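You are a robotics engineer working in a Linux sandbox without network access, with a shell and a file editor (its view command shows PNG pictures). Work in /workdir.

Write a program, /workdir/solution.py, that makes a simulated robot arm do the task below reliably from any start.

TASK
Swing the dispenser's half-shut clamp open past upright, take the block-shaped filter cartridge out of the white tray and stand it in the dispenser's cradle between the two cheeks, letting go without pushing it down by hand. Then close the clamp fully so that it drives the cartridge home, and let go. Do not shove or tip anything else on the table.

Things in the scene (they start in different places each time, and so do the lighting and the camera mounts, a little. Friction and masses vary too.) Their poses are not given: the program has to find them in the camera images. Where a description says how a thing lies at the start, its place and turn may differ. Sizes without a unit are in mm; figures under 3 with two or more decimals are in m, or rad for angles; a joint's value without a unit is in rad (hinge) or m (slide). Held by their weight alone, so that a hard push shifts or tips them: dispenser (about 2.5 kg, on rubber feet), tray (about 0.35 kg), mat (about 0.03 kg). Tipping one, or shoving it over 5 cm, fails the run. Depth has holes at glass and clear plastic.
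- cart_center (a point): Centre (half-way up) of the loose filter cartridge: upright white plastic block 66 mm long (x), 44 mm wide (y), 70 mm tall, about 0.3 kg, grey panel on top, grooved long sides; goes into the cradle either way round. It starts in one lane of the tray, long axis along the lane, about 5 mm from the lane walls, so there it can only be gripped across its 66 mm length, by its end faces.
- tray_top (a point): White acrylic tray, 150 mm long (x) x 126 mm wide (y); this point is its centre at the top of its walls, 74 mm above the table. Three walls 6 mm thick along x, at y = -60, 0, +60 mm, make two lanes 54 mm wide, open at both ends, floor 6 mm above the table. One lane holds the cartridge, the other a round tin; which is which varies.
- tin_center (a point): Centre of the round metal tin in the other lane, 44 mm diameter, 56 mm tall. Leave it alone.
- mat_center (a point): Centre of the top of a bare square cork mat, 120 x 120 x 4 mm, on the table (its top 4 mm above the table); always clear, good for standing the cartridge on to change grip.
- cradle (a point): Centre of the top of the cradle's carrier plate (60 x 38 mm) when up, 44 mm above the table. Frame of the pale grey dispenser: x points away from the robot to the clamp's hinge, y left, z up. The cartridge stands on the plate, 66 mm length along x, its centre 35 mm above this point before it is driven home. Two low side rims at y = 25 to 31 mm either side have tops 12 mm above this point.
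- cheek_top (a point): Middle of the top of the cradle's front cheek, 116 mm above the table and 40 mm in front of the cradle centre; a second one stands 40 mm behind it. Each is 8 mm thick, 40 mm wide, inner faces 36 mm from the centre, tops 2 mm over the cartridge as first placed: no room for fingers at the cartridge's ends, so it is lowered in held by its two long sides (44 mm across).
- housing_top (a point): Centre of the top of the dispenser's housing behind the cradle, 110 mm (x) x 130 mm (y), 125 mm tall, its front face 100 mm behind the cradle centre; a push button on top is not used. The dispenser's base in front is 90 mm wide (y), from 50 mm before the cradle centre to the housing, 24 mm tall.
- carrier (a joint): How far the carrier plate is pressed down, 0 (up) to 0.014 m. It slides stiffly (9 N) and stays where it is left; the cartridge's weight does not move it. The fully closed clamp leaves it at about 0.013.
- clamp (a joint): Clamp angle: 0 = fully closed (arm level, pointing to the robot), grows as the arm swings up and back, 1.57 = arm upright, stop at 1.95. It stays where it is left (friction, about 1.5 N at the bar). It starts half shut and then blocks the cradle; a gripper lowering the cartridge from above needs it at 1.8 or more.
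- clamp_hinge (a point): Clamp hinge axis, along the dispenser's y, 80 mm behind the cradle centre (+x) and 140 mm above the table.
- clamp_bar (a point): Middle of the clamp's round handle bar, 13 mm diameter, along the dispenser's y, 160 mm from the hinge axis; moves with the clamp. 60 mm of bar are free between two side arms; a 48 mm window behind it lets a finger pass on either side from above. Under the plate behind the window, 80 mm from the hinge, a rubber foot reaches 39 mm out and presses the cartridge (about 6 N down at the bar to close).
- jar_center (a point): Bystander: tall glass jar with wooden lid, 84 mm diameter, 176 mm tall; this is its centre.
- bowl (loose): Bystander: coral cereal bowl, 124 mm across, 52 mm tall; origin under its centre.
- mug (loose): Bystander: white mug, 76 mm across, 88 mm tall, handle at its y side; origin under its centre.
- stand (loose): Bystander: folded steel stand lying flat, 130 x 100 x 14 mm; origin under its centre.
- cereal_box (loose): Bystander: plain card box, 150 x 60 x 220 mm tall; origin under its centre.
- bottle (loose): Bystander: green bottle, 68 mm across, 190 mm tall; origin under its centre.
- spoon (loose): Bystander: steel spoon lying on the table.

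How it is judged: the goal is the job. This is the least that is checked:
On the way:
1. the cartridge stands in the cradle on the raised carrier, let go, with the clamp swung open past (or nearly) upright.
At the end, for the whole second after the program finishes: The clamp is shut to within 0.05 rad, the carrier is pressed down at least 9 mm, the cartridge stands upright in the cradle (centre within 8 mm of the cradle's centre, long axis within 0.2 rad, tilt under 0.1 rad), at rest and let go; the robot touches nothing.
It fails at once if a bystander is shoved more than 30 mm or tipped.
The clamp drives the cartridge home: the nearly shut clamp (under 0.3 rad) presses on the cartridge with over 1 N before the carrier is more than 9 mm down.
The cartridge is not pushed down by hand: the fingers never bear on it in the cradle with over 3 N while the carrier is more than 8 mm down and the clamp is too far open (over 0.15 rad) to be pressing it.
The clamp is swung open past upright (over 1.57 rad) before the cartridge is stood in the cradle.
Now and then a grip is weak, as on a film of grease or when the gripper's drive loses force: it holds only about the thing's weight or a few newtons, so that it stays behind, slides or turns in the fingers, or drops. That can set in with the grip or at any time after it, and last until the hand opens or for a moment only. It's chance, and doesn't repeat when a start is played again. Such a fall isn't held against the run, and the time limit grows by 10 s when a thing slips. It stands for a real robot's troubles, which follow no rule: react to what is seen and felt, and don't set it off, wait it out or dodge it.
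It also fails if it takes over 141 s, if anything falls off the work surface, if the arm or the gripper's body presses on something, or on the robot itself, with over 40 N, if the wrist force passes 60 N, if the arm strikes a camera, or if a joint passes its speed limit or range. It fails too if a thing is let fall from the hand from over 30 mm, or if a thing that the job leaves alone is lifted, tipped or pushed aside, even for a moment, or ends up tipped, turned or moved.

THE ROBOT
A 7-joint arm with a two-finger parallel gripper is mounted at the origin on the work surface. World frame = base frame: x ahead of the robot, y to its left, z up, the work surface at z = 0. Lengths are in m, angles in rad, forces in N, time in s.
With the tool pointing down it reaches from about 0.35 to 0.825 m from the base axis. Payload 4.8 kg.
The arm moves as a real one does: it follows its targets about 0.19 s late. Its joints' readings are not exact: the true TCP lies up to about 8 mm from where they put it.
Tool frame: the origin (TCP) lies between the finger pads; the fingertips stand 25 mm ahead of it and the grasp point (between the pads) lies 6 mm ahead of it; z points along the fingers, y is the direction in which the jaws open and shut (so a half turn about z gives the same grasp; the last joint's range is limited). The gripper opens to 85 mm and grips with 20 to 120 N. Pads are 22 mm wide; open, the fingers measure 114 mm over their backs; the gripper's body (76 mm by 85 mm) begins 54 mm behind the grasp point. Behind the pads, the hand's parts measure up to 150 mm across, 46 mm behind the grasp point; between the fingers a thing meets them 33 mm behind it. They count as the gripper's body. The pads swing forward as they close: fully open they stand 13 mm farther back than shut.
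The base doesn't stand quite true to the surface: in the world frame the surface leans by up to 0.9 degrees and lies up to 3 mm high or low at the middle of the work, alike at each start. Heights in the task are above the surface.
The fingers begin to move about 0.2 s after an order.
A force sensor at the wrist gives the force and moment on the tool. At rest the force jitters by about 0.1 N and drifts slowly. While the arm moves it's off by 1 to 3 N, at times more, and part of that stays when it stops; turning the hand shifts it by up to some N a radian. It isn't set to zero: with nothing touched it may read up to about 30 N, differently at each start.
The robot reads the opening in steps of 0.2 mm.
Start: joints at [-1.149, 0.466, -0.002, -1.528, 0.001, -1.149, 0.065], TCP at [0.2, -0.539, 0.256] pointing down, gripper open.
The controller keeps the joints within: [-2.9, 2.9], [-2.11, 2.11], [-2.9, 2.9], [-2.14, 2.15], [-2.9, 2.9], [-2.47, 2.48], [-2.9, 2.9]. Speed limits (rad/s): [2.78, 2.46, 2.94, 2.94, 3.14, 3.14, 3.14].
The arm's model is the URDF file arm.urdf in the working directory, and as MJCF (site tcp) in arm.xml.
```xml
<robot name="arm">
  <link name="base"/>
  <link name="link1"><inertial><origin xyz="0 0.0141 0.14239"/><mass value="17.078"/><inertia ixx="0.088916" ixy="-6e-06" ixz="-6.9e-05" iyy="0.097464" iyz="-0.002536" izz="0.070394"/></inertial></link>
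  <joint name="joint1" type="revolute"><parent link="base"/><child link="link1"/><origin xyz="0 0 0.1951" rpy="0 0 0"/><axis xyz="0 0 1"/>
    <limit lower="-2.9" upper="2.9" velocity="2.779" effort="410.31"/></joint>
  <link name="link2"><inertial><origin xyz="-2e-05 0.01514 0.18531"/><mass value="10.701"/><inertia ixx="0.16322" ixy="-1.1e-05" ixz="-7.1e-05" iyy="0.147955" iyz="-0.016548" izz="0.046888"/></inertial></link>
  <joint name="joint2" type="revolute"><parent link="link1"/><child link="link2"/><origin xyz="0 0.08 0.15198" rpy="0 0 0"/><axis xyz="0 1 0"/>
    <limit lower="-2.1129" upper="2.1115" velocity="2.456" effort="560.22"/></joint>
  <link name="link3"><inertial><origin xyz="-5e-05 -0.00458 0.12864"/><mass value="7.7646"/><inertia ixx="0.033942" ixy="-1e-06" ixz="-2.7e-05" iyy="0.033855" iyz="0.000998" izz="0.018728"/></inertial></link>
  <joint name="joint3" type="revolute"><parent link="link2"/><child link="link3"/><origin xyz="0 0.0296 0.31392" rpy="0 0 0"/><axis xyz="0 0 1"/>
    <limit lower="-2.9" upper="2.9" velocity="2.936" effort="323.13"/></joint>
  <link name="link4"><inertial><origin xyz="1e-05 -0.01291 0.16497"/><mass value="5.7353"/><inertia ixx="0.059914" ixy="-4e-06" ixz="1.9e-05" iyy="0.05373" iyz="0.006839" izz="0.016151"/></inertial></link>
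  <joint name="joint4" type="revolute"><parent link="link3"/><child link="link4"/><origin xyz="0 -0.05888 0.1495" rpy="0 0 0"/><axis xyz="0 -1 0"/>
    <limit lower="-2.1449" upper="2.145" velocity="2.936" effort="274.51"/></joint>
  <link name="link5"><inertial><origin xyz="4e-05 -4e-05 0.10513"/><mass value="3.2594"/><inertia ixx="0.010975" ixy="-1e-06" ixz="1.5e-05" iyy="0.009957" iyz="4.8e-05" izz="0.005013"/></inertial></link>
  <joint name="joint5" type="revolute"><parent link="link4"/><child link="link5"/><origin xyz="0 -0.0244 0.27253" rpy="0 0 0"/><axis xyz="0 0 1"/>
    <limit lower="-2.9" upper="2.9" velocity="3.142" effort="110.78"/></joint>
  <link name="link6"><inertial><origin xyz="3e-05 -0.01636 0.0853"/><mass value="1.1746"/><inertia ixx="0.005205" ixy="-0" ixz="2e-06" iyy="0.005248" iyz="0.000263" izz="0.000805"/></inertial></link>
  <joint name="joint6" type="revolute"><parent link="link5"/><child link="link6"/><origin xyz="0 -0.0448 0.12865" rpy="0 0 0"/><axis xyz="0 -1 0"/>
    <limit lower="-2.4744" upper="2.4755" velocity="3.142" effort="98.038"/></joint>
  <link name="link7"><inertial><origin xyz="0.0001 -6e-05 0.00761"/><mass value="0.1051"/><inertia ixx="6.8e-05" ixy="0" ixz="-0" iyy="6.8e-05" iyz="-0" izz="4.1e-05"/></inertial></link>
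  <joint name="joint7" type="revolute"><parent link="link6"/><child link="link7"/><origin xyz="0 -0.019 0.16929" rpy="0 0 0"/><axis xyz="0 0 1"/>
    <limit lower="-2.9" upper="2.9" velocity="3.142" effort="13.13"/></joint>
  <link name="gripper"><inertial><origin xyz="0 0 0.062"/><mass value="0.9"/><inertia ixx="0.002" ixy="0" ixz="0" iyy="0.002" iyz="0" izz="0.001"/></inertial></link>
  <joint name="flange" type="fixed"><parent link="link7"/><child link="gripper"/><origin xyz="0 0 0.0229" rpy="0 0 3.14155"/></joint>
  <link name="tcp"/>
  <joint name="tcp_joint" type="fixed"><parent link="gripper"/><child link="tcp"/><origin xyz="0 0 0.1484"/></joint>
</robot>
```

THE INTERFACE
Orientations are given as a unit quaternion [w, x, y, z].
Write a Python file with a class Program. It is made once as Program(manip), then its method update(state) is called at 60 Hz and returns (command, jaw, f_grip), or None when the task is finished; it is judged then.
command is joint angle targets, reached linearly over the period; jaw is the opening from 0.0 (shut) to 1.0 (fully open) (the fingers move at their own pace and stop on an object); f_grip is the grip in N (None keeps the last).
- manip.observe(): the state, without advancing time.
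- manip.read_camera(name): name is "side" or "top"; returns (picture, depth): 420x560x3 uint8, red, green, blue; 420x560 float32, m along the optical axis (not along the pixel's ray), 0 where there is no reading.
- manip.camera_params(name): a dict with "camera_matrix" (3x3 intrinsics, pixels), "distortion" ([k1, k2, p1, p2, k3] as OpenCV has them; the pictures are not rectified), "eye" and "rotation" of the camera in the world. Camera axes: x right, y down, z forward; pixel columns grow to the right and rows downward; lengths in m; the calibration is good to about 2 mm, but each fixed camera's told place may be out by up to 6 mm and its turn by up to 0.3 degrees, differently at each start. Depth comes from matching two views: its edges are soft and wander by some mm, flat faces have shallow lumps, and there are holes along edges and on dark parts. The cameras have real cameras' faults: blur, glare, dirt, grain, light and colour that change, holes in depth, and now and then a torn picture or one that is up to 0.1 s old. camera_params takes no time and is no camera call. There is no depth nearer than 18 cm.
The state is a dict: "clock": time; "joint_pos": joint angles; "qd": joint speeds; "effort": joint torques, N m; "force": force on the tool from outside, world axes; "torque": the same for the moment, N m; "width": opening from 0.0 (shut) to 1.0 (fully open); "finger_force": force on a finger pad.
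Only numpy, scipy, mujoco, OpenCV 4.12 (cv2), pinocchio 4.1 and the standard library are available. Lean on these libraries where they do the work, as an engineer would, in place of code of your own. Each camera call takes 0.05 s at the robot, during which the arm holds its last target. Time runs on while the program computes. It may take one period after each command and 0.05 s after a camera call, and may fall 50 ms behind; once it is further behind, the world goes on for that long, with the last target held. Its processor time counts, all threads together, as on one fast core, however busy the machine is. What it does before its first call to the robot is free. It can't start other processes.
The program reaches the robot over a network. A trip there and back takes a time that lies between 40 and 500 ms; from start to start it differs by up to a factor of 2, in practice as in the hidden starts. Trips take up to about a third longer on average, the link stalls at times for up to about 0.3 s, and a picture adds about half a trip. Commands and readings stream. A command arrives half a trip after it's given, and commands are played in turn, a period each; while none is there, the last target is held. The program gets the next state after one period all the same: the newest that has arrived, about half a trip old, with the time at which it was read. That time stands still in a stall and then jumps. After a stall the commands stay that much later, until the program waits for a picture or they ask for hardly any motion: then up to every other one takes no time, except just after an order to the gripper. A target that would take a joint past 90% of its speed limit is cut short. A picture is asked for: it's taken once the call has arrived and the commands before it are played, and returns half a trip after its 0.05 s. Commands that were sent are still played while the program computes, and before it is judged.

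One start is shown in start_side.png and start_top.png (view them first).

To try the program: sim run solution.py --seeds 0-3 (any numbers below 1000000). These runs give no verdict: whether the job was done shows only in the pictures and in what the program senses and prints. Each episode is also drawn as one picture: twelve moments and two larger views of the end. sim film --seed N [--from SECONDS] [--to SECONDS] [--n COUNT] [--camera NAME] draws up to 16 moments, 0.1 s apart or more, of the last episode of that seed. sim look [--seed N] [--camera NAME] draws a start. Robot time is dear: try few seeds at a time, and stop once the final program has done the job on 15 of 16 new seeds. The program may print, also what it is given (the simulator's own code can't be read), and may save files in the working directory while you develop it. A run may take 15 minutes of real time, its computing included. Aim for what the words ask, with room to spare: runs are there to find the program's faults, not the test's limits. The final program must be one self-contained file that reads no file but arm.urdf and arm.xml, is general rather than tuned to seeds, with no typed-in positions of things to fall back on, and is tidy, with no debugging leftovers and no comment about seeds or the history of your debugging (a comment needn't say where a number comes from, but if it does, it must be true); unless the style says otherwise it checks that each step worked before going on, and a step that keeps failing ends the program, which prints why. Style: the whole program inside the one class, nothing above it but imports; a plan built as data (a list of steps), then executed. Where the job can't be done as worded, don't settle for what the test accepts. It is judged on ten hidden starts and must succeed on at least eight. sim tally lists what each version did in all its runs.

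View /workdir/start_side.png

View /workdir/start_top.png

```bash
cd /workdir; ls -la; cat arm.xml; sim --help; sim run --help; nproc; python -V
```

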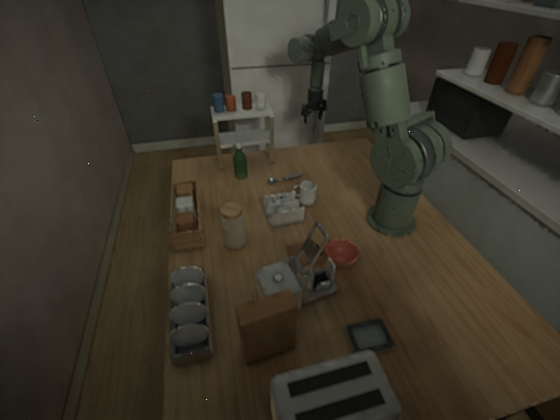

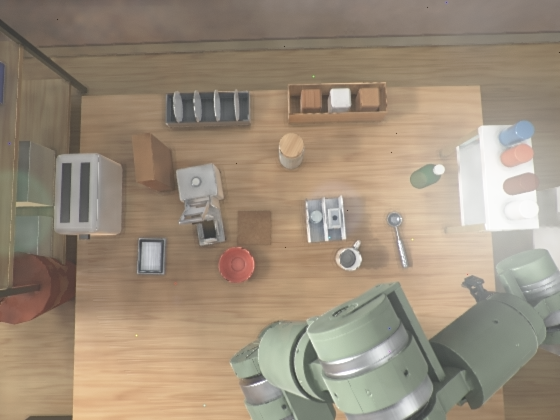

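```text
total 524
drwxr-xr-x  3 agent agent   4096 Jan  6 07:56 .
drwxr-xr-x 23 root  root    4096 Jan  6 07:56 ..
-rw-r--r--  1 agent agent   3493 Jan  1  1970 arm.urdf
-rw-r--r--  1 agent agent   2423 Jan  1  1970 arm.xml
drwxr-xr-x  2 agent agent   4096 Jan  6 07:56 pics
-rw-r--r--  1 agent agent 243300 Jan  1  1970 start_side.png
-rw-r--r--  1 agent agent 266394 Jan  1  1970 start_top.png
<mujoco model="arm">
  <compiler angle="radian" eulerseq="XYZ"/>
  <worldbody>
    <body name="link1" pos="0 0 0.1951" euler="0 0 0">
      <joint name="joint1" axis="0 0 1" range="-2.9 2.9" armature="19.9"/>
      <inertial pos="0 0.0141 0.14239" mass="17.078" fullinertia="0.088916 0.097464 0.070394 -6e-06 -6.9e-05 -0.002536"/>
      <body name="link2" pos="0 0.08 0.15198" euler="0 0 0">
        <joint name="joint2" axis="0 1 0" range="-2.1129 2.1115" armature="61"/>
        <inertial pos="-2e-05 0.01514 0.18531" mass="10.701" fullinertia="0.16322 0.147955 0.046888 -1.1e-05 -7.1e-05 -0.016548"/>
        <body name="link3" pos="0 0.0296 0.31392" euler="0 0 0">
          <joint name="joint3" axis="0 0 1" range="-2.9 2.9" armature="11.5"/>
          <inertial pos="-5e-05 -0.00458 0.12864" mass="7.7646" fullinertia="0.033942 0.033855 0.018728 -1e-06 -2.7e-05 0.000998"/>
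          <body name="link4" pos="0 -0.05888 0.1495" euler="0 0 0">
            <joint name="joint4" axis="0 -1 0" range="-2.1449 2.145" armature="11.1"/>
            <inertial pos="1e-05 -0.01291 0.16497" mass="5.7353" fullinertia="0.059914 0.05373 0.016151 -4e-06 1.9e-05 0.006839"/>
            <body name="link5" pos="0 -0.0244 0.27253" euler="0 0 0">
              <joint name="joint5" axis="0 0 1" range="-2.9 2.9" armature="1.57"/>
              <inertial pos="4e-05 -4e-05 0.10513" mass="3.2594" fullinertia="0.010975 0.009957 0.005013 -1e-06 1.5e-05 4.8e-05"/>
              <body name="link6" pos="0 -0.0448 0.12865" euler="0 0 0">
                <joint name="joint6" axis="0 -1 0" range="-2.4744 2.4755" armature="0.68"/>
                <inertial pos="3e-05 -0.01636 0.0853" mass="1.1746" fullinertia="0.005205 0.005248 0.000805 -0 2e-06 0.000263"/>
                <body name="link7" pos="0 -0.019 0.16929" euler="0 0 0">
                  <joint name="joint7" axis="0 0 1" range="-2.9 2.9" armature="0.0923"/>
                  <inertial pos="0.0001 -6e-05 0.00761" mass="0.1051" fullinertia="6.8e-05 6.8e-05 4.1e-05 0 -0 -0"/>
                  <body name="gripper" pos="0 0 0.0229" euler="0 0 3.14155">
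                    <inertial pos="0 0 0.062" mass="0.9" diaginertia="0.002 0.002 0.001"/>
                    <site name="tcp" pos="0 0 0.1484"/>
                  </body>
                </body>
              </body>
            </body>
          </body>
        </body>
      </body>
    </body>
  </worldbody>
</mujoco>usage: sim [-h] {run,look,film,tally} ...

positional arguments:
  {run,look,film,tally}

options:
  -h, --help            show this help message and exit
usage: sim run [-h] [--seeds SEEDS] [--film] program

positional arguments:
  program

options:
  -h, --help     show this help message and exit
  --seeds SEEDS
  --film
4
Python 3.13.15
```

```bash
cd /workdir; mkdir -p data dev; sim look --help; sim film --help; cat > dev/cap.py <<'E'
import numpy as np, pickle, time, os
class Program:
    def __init__(s, m):
        s.m=m
    def update(s, st):
        d={'st':st}
        for c in ('top','side'):
            d[c+'_p']=s.m.camera_params(c)
            d[c]=[]
            for i in range(5):
                d[c].append(s.m.read_camera(c))
        n=len(os.listdir('/workdir/data'))
        pickle.dump(d,open('/workdir/data/cap_%d.pkl'%(abs(d['top_p']['eye'][0])*1e6),'wb'))
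        print(st, d['top_p'], d['side_p'], s.m.observe()['clock'])
        return None
E
time sim run dev/cap.py --seeds 0-7; ls data pics
```

```text
usage: sim look [-h] [--seed SEED] [--camera CAMERA]

options:
  -h, --help       show this help message and exit
  --seed SEED
  --camera CAMERA
usage: sim film [-h] [--seed SEED] [--from START] [--to STOP] [--n N]
                [--camera CAMERA]

options:
  -h, --help       show this help message and exit
  --seed SEED
  --from START
  --to STOP
  --n N
  --camera CAMERA
seed 0: ran (6.92 s)
  peaks (forces smoothed over 0.04 s; joint_speed as a share of its limit): {'wrist_N': 0.04, 'joint_speed': 0.0}
  printed:
    {'clock': 0.0, 'joint_pos': array([-1.14860962e+00,  4.66215592e-01, -1.52979594e-03, -1.52819394e+00,
            8.60541042e-04, -1.14870754e+00,  6.46038404e-02]), 'qd': array([-0.0009235 , -0.00047373, -0.00086807, -0.00031386,  0.00016723,
            0.00172605,  0.00011649]), 'effort': array([ 4.76309558e-01, -7.32043153e+01, -4.19640574e+00,  2.74751761e+01,
           -1.19893082e+00,  3.89446080e-02,  1.90479666e-02]), 'force': array([  5.21678148,  10.04544099, -16.82731154]), 'torque': array([ 0.32827565, -0.01681881,  0.08834364]), 'finger_force': 0.0, 'width': 0.9996955503512881} {'camera_matrix': array([[379.715  ,   0.     , 279.8675 ],
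           [  0.     , 379.2775 , 208.49375],
           [  0.     ,   0.     ,   1.     ]]), 'distortion': array([-0.05389,  0.05909, -0.00084,  0.00067, -0.01916]), 'eye': array([ 0.36040855, -0.01480447,  1.34658145]), 'rotation': array([ 0.04376981, -0.70315414,  0.70830392, -0.04431728])} {'camera_matrix': array([[308.14583333,   0.        , 287.41583333],
           [  0.        , 308.14583333, 203.27583333],
           [  0.        ,   0.        ,   1.        ]]), 'distortion': array([0., 0., 0., 0., 0.]), 'eye': array([0.75351391, 0.83766747, 0.90137332]), 'rotation': array([-0.06769723,  0.11095174,  0.89559265, -0.42546515])} 5.45
seed 1: ran (7.95 s)
  peaks (forces smoothed over 0.04 s; joint_speed as a share of its limit): {'wrist_N': 0.04, 'joint_speed': 0.0}
  printed:
    {'clock': 0.0, 'joint_pos': array([-1.14860718e+00,  4.66217831e-01, -1.53320321e-03, -1.52819637e+00,
            8.61231219e-04, -1.14870107e+00,  6.45990112e-02]), 'qd': array([-0.00078723, -0.00012765,  0.00090987,  0.00049232,  0.0002842 ,
            0.00101869,  0.00038348]), 'effort': array([ 4.79087130e-01, -7.31836475e+01, -4.18646999e+00,  2.74997788e+01,
           -1.18052023e+00,  4.68824800e-02,  1.87243649e-02]), 'force': array([ 1.50112288, -9.56321717, -4.33878844]), 'torque': array([ 0.03057458, -0.01646276,  0.01754077]), 'finger_force': 0.0, 'width': 0.9996955503512881} {'camera_matrix': array([[379.715  ,   0.     , 279.8675 ],
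           [  0.     , 379.2775 , 208.49375],
           [  0.     ,   0.     ,   1.     ]]), 'distortion': array([-0.05389,  0.05909, -0.00084,  0.00067, -0.01916]), 'eye': array([ 0.34311234, -0.00426467,  1.36782978]), 'rotation': array([ 0.04845567, -0.6983077 ,  0.7126851 , -0.04580768])} {'camera_matrix': array([[308.14583333,   0.        , 287.41583333],
           [  0.        , 308.14583333, 203.27583333],
           [  0.        ,   0.        ,   1.        ]]), 'distortion': array([0., 0., 0., 0., 0.]), 'eye': array([0.75322373, 0.85197403, 0.91581741]), 'rotation': array([-0.0586307 ,  0.13255775,  0.89429026, -0.4233625 ])} 6.4417
seed 2: ran (6.34 s)
  peaks (forces smoothed over 0.04 s; joint_speed as a share of its limit): {'wrist_N': 0.04, 'joint_speed': 0.0}
  printed:
    {'clock': 0.0, 'joint_pos': array([-1.14860389e+00,  4.66217915e-01, -1.53163184e-03, -1.52819417e+00,
            8.58573064e-04, -1.14869911e+00,  6.46006395e-02]), 'qd': array([ 5.89309287e-04,  2.44165663e-04,  4.62173739e-04, -9.93242711e-04,
            1.69162968e-04,  5.43192989e-04,  9.54139514e-05]), 'effort': array([ 4.75936704e-01, -7.32026182e+01, -4.21735960e+00,  2.74749507e+01,
           -1.19326866e+00,  4.03473002e-02, -3.30749508e-03]), 'force': array([ -0.3898773 ,  -3.65519392, -14.43717922]), 'torque': array([ 0.08795031, -0.20889555,  0.04817211]), 'finger_force': 0.0, 'width': 0.9996955503512881} {'camera_matrix': array([[379.715  ,   0.     , 279.8675 ],
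           [  0.     , 379.2775 , 208.49375],
           [  0.     ,   0.     ,   1.     ]]), 'distortion': array([-0.05389,  0.05909, -0.00084,  0.00067, -0.01916]), 'eye': array([0.35459396, 0.01268249, 1.3730518 ]), 'rotation': array([-0.03722549,  0.71132713, -0.69980413,  0.05387165])} {'camera_matrix': array([[308.14583333,   0.        , 287.41583333],
           [  0.        , 308.14583333, 203.27583333],
           [  0.        ,   0.        ,   1.        ]]), 'distortion': array([0., 0., 0., 0., 0.]), 'eye': array([0.74971317, 0.85587157, 0.93761601]), 'rotation': array([-0.05713103,  0.10709805,  0.89974881, -0.41918747])} 4.8917
seed 3: ran (7.91 s)
  peaks (forces smoothed over 0.04 s; joint_speed as a share of its limit): {'wrist_N': 0.04, 'joint_speed': 0.0}
  printed:
    {'clock': 0.0, 'joint_pos': array([-1.14860626e+00,  4.66217475e-01, -1.53407210e-03, -1.52819444e+00,
            8.64519522e-04, -1.14870236e+00,  6.46014099e-02]), 'qd': array([ 1.02874242e-04,  4.28085744e-04, -2.80195475e-04, -7.76268791e-04,
           -2.82320553e-04, -2.55685262e-04, -2.61120027e-05]), 'effort': array([ 4.96919878e-01, -7.31937923e+01, -4.20656919e+00,  2.74560758e+01,
           -1.19380599e+00,  5.23433930e-02,  2.30378170e-02]), 'force': array([ 4.73743151, -0.01850965,  0.44346922]), 'torque': array([-0.00803306, -0.06662396,  0.03022436]), 'finger_force': 0.0, 'width': 0.9996955503512881} {'camera_matrix': array([[379.715  ,   0.     , 279.8675 ],
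           [  0.     , 379.2775 , 208.49375],
           [  0.     ,   0.     ,   1.     ]]), 'distortion': array([-0.05389,  0.05909, -0.00084,  0.00067, -0.01916]), 'eye': array([ 0.36763194, -0.00411705,  1.37380686]), 'rotation': array([-0.03876386,  0.71421704, -0.69813808,  0.03153731])} {'camera_matrix': array([[308.14583333,   0.        , 287.41583333],
           [  0.        , 308.14583333, 203.27583333],
           [  0.        ,   0.        ,   1.        ]]), 'distortion': array([0., 0., 0., 0., 0.]), 'eye': array([0.73306843, 0.86152055, 0.90230862]), 'rotation': array([-0.06327377,  0.11086087,  0.88990833, -0.43791491])} 6.4083
seed 4: ran (6.73 s)
  peaks (forces smoothed over 0.04 s; joint_speed as a share of its limit): {'wrist_N': 0.04, 'joint_speed': 0.0}
  printed:
    {'clock': 0.0, 'joint_pos': array([-1.14860660e+00,  4.66217934e-01, -1.53232176e-03, -1.52819248e+00,
            8.61740872e-04, -1.14870253e+00,  6.45961080e-02]), 'qd': array([-2.61042081e-04, -5.01612770e-04, -5.24115367e-04, -9.40834318e-05,
            7.50886393e-05,  1.24654817e-04, -2.85282001e-05]), 'effort': array([ 4.83353692e-01, -7.32193447e+01, -4.21412186e+00,  2.74787409e+01,
           -1.20320801e+00,  6.75559997e-02, -8.31425992e-03]), 'force': array([-11.79101137,  -0.98666676,  -3.56632208]), 'torque': array([-0.0357904 ,  0.31386866,  0.09987706]), 'finger_force': 0.0, 'width': 0.9996955503512881} {'camera_matrix': array([[379.715  ,   0.     , 279.8675 ],
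           [  0.     , 379.2775 , 208.49375],
           [  0.     ,   0.     ,   1.     ]]), 'distortion': array([-0.05389,  0.05909, -0.00084,  0.00067, -0.01916]), 'eye': array([ 0.34420186, -0.01737279,  1.37118772]), 'rotation': array([-0.05365375,  0.70923378, -0.70165722,  0.04225952])} {'camera_matrix': array([[308.14583333,   0.        , 287.41583333],
           [  0.        , 308.14583333, 203.27583333],
           [  0.        ,   0.        ,   1.        ]]), 'distortion': array([0., 0., 0., 0., 0.]), 'eye': array([0.76900019, 0.82480855, 0.93016242]), 'rotation': array([-0.07327103,  0.13661805,  0.89413688, -0.4201025 ])} 5.2667
seed 5: ran (5.63 s)
  peaks (forces smoothed over 0.04 s; joint_speed as a share of its limit): {'wrist_N': 0.04, 'joint_speed': 0.0}
  printed:
    {'clock': 0.0, 'joint_pos': array([-1.14860607e+00,  4.66215343e-01, -1.53295705e-03, -1.52819817e+00,
            8.62204999e-04, -1.14870560e+00,  6.45953680e-02]), 'qd': array([-0.00044869, -0.00091384,  0.00018709, -0.00032839,  0.00012845,
           -0.000864  , -0.00056883]), 'effort': array([ 4.91974167e-01, -7.32243645e+01, -4.19517952e+00,  2.74465625e+01,
           -1.20693756e+00,  3.52144929e-02,  2.74821713e-02]), 'force': array([  2.30653979, -11.8182905 ,  -2.3080119 ]), 'torque': array([-0.80542965, -0.08504939, -0.34316173]), 'finger_force': 0.0, 'width': 0.9996955503512881} {'camera_matrix': array([[379.715  ,   0.     , 279.8675 ],
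           [  0.     , 379.2775 , 208.49375],
           [  0.     ,   0.     ,   1.     ]]), 'distortion': array([-0.05389,  0.05909, -0.00084,  0.00067, -0.01916]), 'eye': array([0.35297658, 0.00759233, 1.35881157]), 'rotation': array([ 0.03686991, -0.70046702,  0.71110086, -0.04818854])} {'camera_matrix': array([[308.14583333,   0.        , 287.41583333],
           [  0.        , 308.14583333, 203.27583333],
           [  0.        ,   0.        ,   1.        ]]), 'distortion': array([0., 0., 0., 0., 0.]), 'eye': array([0.73630367, 0.84865448, 0.92142545]), 'rotation': array([-0.05523693,  0.12722374,  0.89244117, -0.42931545])} 4.2
seed 6: ran (7.74 s)
  peaks (forces smoothed over 0.04 s; joint_speed as a share of its limit): {'wrist_N': 0.04, 'joint_speed': 0.0}
  printed:
    {'clock': 0.0, 'joint_pos': array([-1.14860984e+00,  4.66214942e-01, -1.53304530e-03, -1.52819549e+00,
            8.57761110e-04, -1.14869954e+00,  6.45995953e-02]), 'qd': array([ 6.98277217e-05, -5.74565302e-04, -3.93671000e-04, -2.51536805e-05,
           -9.26500999e-05,  6.77202812e-05,  5.97234200e-05]), 'effort': array([ 5.00880965e-01, -7.31847185e+01, -4.19552371e+00,  2.74788837e+01,
           -1.21607012e+00,  5.09413240e-02,  4.29453040e-03]), 'force': array([-5.25146287, 13.36200998,  1.48898776]), 'torque': array([ 0.41924989,  0.2089791 , -0.39525834]), 'finger_force': 0.0, 'width': 0.9996955503512881} {'camera_matrix': array([[379.715  ,   0.     , 279.8675 ],
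           [  0.     , 379.2775 , 208.49375],
           [  0.     ,   0.     ,   1.     ]]), 'distortion': array([-0.05389,  0.05909, -0.00084,  0.00067, -0.01916]), 'eye': array([ 0.38016555, -0.01840897,  1.36091066]), 'rotation': array([-0.03821967,  0.71055615, -0.7015333 ,  0.03873313])} {'camera_matrix': array([[308.14583333,   0.        , 287.41583333],
           [  0.        , 308.14583333, 203.27583333],
           [  0.        ,   0.        ,   1.        ]]), 'distortion': array([0., 0., 0., 0., 0.]), 'eye': array([0.75379744, 0.83820902, 0.91463351]), 'rotation': array([-0.0726669 ,  0.11796712,  0.89177605, -0.43074211])} 6.25
seed 7: ran (7.59 s)
  peaks (forces smoothed over 0.04 s; joint_speed as a share of its limit): {'wrist_N': 0.04, 'joint_speed': 0.0}
  printed:
    {'clock': 0.0, 'joint_pos': array([-1.14860894e+00,  4.66218017e-01, -1.53356587e-03, -1.52819911e+00,
            8.61760567e-04, -1.14870481e+00,  6.45994668e-02]), 'qd': array([ 5.05787962e-05, -5.98610238e-06,  6.68452814e-04, -8.47937694e-04,
            6.10817910e-05,  6.75903712e-04, -3.77500335e-04]), 'effort': array([ 5.18717773e-01, -7.32169493e+01, -4.22989740e+00,  2.74980096e+01,
           -1.20472762e+00,  1.67246481e-02,  2.05670040e-02]), 'force': array([ 2.80704484, -9.38545492,  1.04149933]), 'torque': array([-0.23033133, -0.07061991, -0.07634048]), 'finger_force': 0.0, 'width': 0.9996955503512881} {'camera_matrix': array([[379.715  ,   0.     , 279.8675 ],
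           [  0.     , 379.2775 , 208.49375],
           [  0.     ,   0.     ,   1.     ]]), 'distortion': array([-0.05389,  0.05909, -0.00084,  0.00067, -0.01916]), 'eye': array([ 0.33975018, -0.01366702,  1.35186401]), 'rotation': array([-0.0541493 ,  0.71542106, -0.69527563,  0.04280617])} {'camera_matrix': array([[308.14583333,   0.        , 287.41583333],
           [  0.        , 308.14583333, 203.27583333],
           [  0.        ,   0.        ,   1.        ]]), 'distortion': array([0., 0., 0., 0., 0.]), 'eye': array([0.7352766 , 0.8333763 , 0.92198427]), 'rotation': array([-0.05589286,  0.13644549,  0.89867269, -0.41309322])} 6.1
8 run
data:
cap_339750.pkl
cap_343112.pkl
cap_344201.pkl
cap_352976.pkl
cap_354593.pkl
cap_360408.pkl
cap_367631.pkl
cap_380165.pkl

pics:

real	0m24.901s
user	0m0.026s
sys	0m0.008s
```

```bash
cd /workdir; i=0; for n in 360408 343112 354593 367631 344201 352976 380165 339750; do mv data/cap_$n.pkl data/cap$i.pkl; i=$((i+1)); done
cat > dev/lib.py <<'E'
import numpy as np, pickle, cv2
from scipy.spatial.transform import Rotation as Ro
def load(i): return pickle.load(open(f'/workdir/data/cap{i}.pkl','rb'))
def rays(p):
    u,v=np.meshgrid(np.arange(560.),np.arange(420.))
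    n=cv2.undistortPoints(np.stack([u,v],-1).reshape(-1,1,2),p['camera_matrix'],p['distortion']).reshape(420,560,2)
    R=Ro.from_quat(p['rotation'],scalar_first=True).as_matrix()
    return np.dstack([n,np.ones((420,560))])@R.T
def cloud(p,d): return rays(p)*d[...,None]+p['eye']
def med(fr):
    D=np.stack([f[1] for f in fr]).astype(float); D[D==0]=np.nan
    import warnings; warnings.simplefilter('ignore')
    return np.median(np.stack([f[0] for f in fr]),0).astype(np.uint8), np.nanmedian(D,0)
E
cat > dev/v1.py <<'E'
from lib import *
ims=[]
for i in range(8):
    d=load(i); c,z=med(d['top']); P=cloud(d['top_p'],z)
    h=cv2.applyColorMap(np.clip((np.nan_to_num(P[...,2])+.02)/.25*255,0,255).astype(np.uint8),cv2.COLORMAP_TURBO); h[np.isnan(z)]=0
    ims.append(cv2.resize(np.hstack([c[110:320,110:450,::-1],h[110:320,110:450]]),None,fx=2,fy=2,interpolation=cv2.INTER_CUBIC))
cv2.imwrite('/workdir/pics/a.png',np.vstack(ims[:4]));cv2.imwrite('/workdir/pics/b.png',np.vstack(ims[4:]))
E
cd dev; python v1.py; python -c "import matplotlib"
```

View /workdir/pics/a.png

View /workdir/pics/b.png

```text
Traceback (most recent call last):
  File "<string>", line 1, in <module>
    import matplotlib
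ModuleNotFoundError: No module named 'matplotlib'
```

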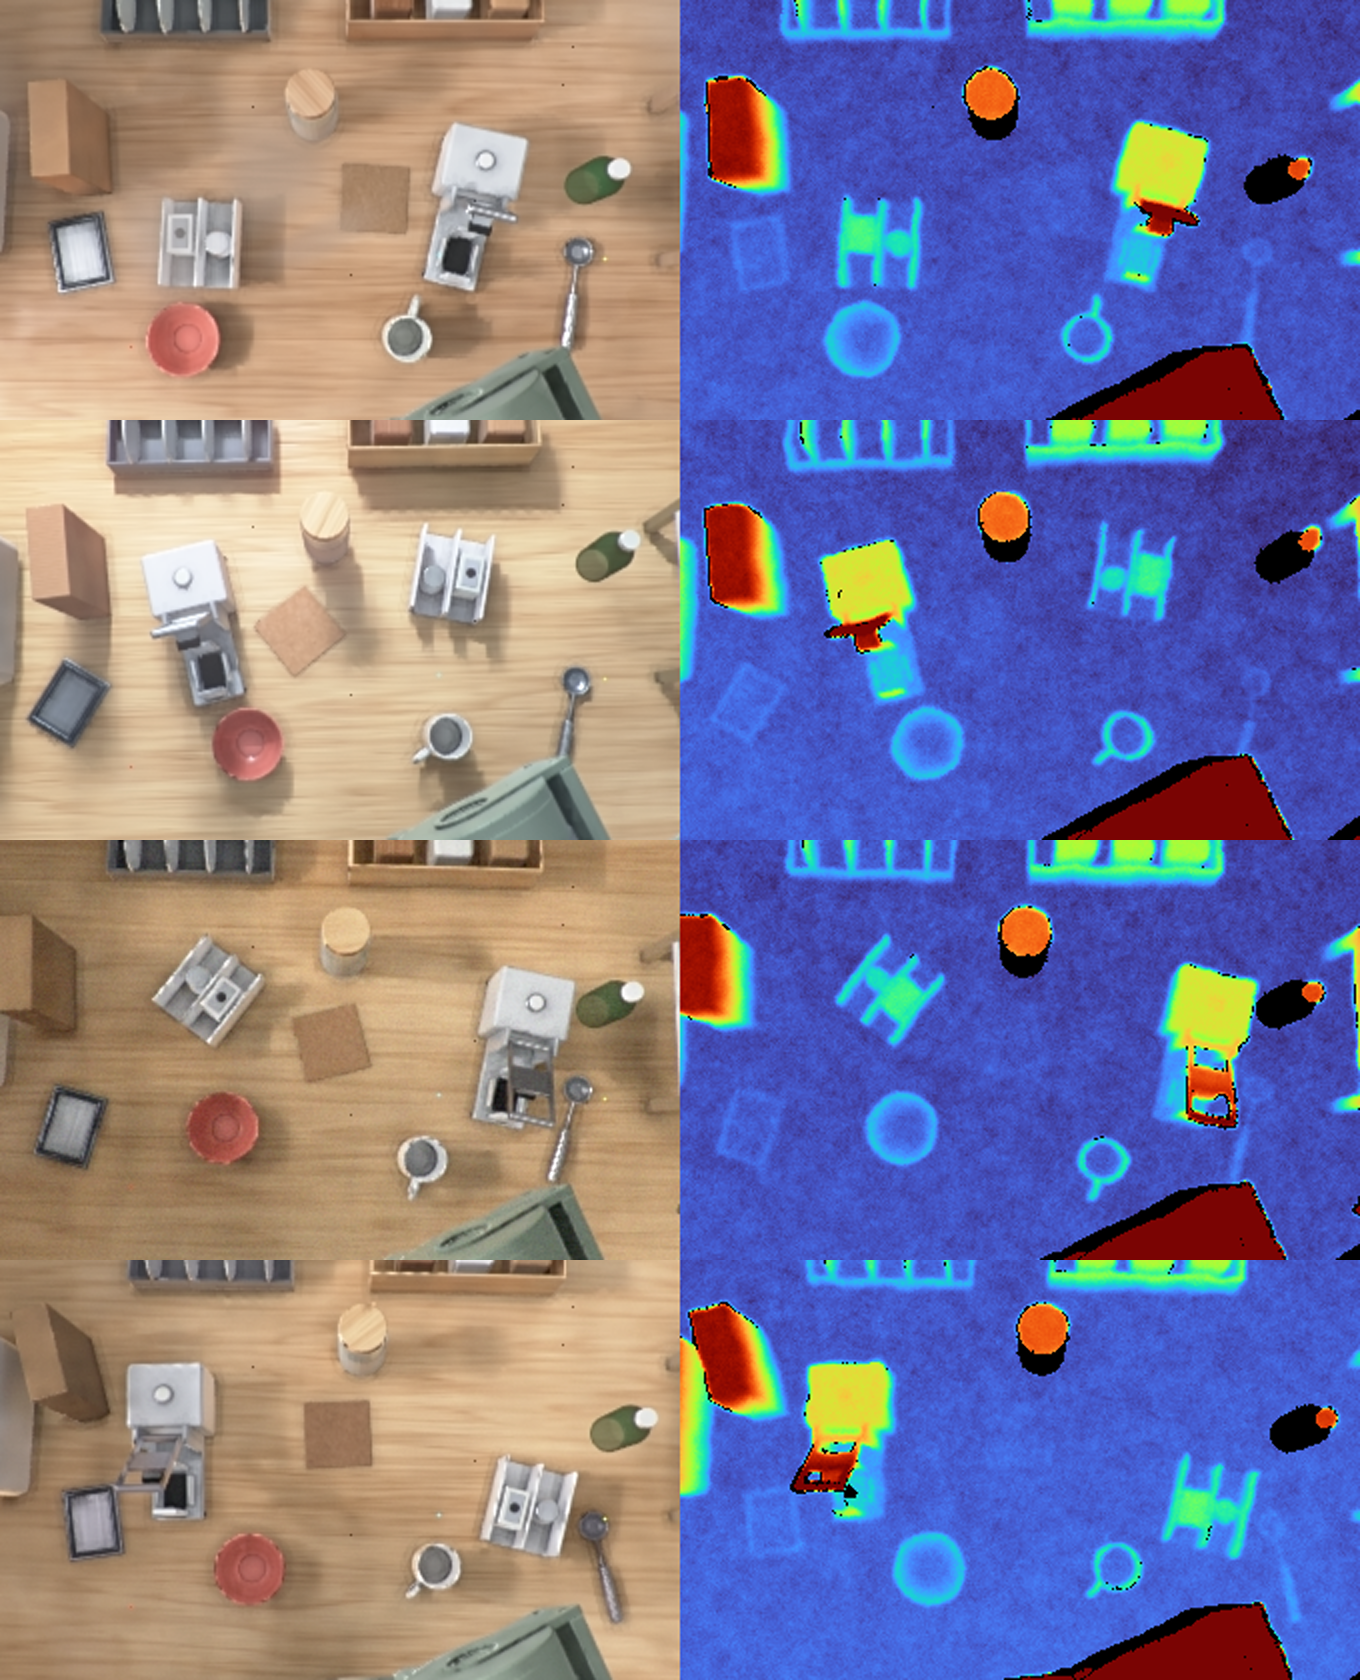

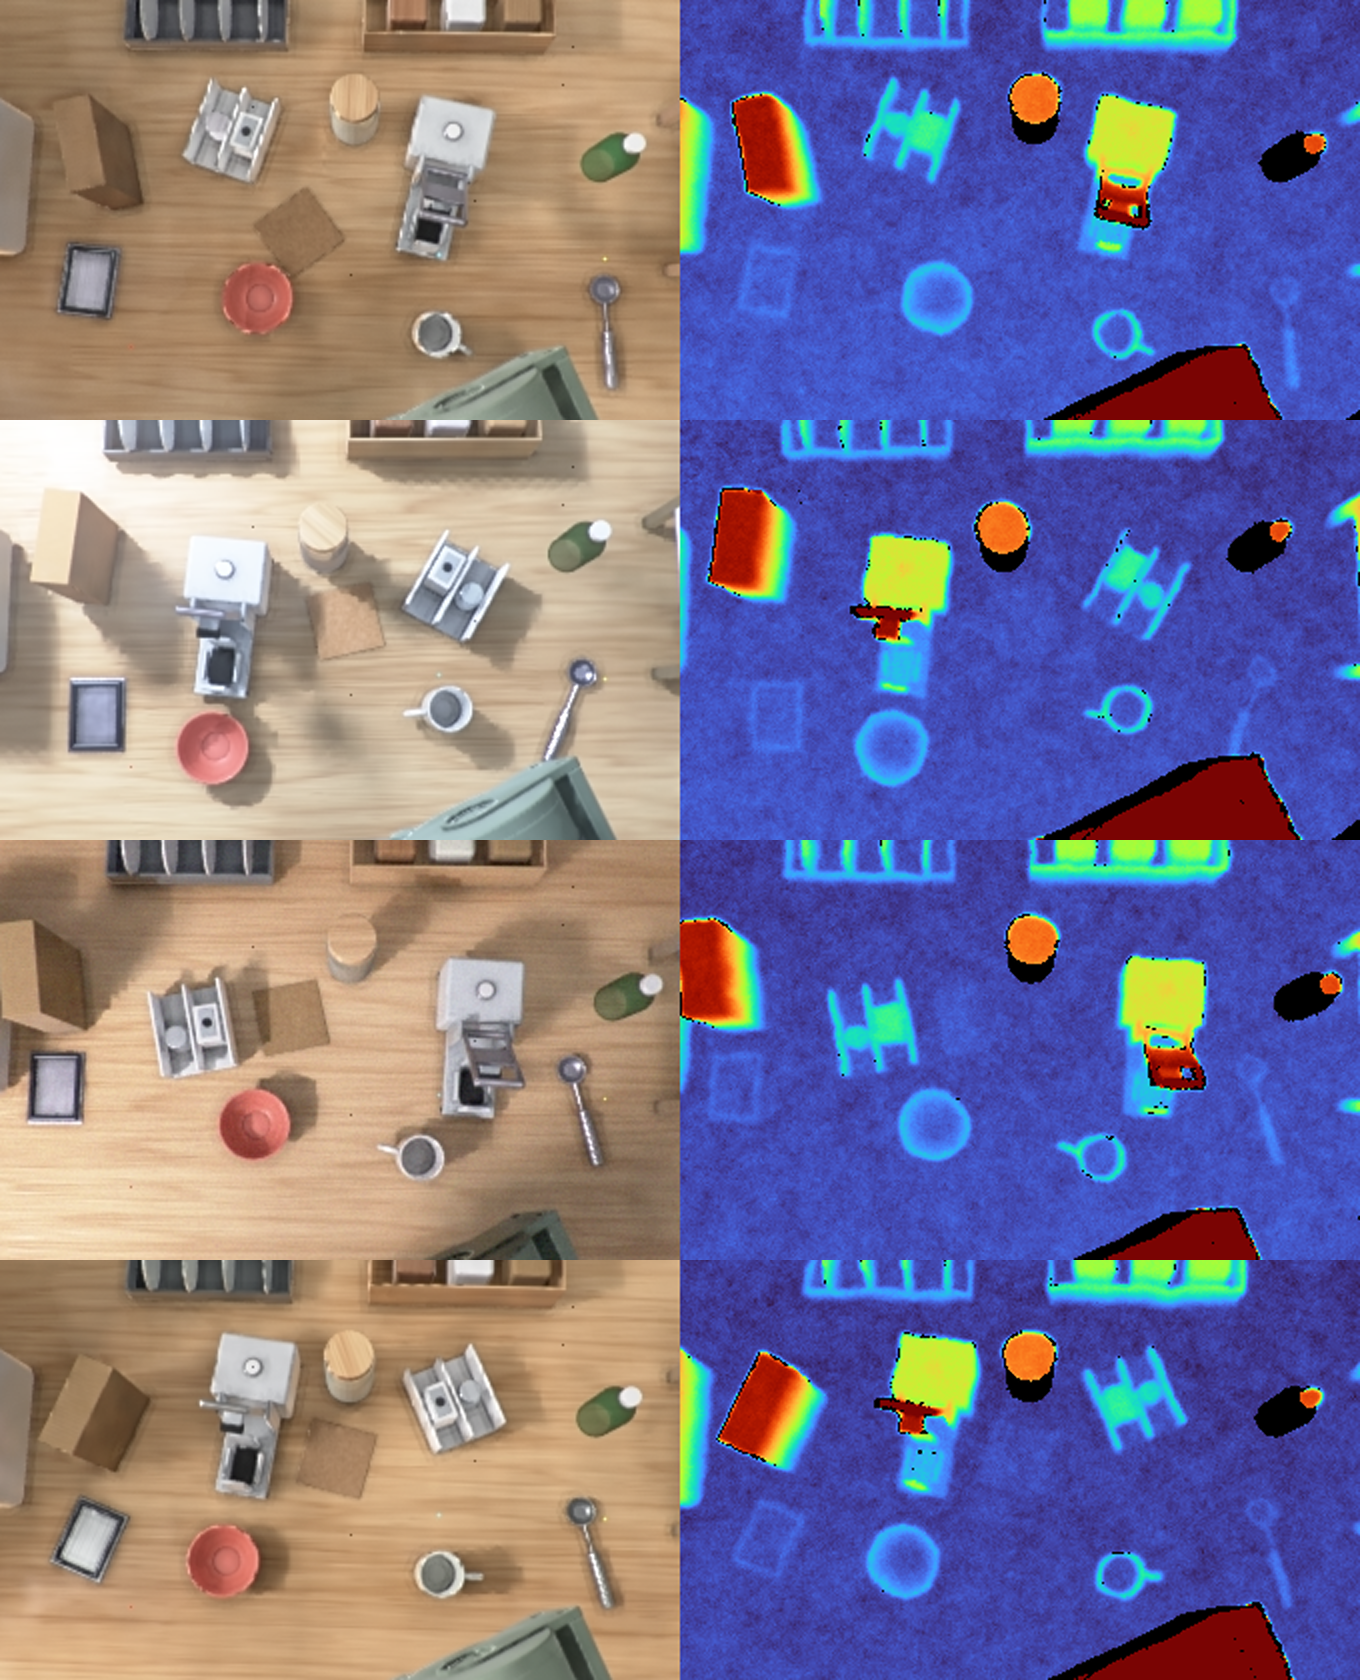

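```bash
cd /workdir/dev; cat > v2.py <<'E'
from lib import *
ims=[]
for i in range(8):
    d=load(i); c,z=med(d['side']); P=cloud(d['side_p'],z)
    h=cv2.applyColorMap(np.clip((np.nan_to_num(P[...,2])+.02)/.32*255,0,255).astype(np.uint8),cv2.COLORMAP_TURBO); h[np.isnan(z)]=0
    c=(255*(c/c[130:370,180:400].max())**.7).clip(0,255).astype(np.uint8)
    ims.append(cv2.resize(np.hstack([c[130:370,180:400,::-1],h[130:370,180:400]]),None,fx=3.5,fy=3.5,interpolation=cv2.INTER_CUBIC))
cv2.imwrite('/workdir/pics/a.png',np.vstack(ims[1:4:2]));cv2.imwrite('/workdir/pics/b.png',np.vstack(ims[0:4:2]))
E
python v2.py; sim look --seed 3 --camera foo;  sim look --seed 3; sim film --seed 3 --n 2
```

View /workdir/pics/a.png

View /workdir/pics/b.png

```text
picture: /workdir/dev/pics/look_2.png
picture: /workdir/dev/pics/part_0_3.png
refused: cameras: side, top
```

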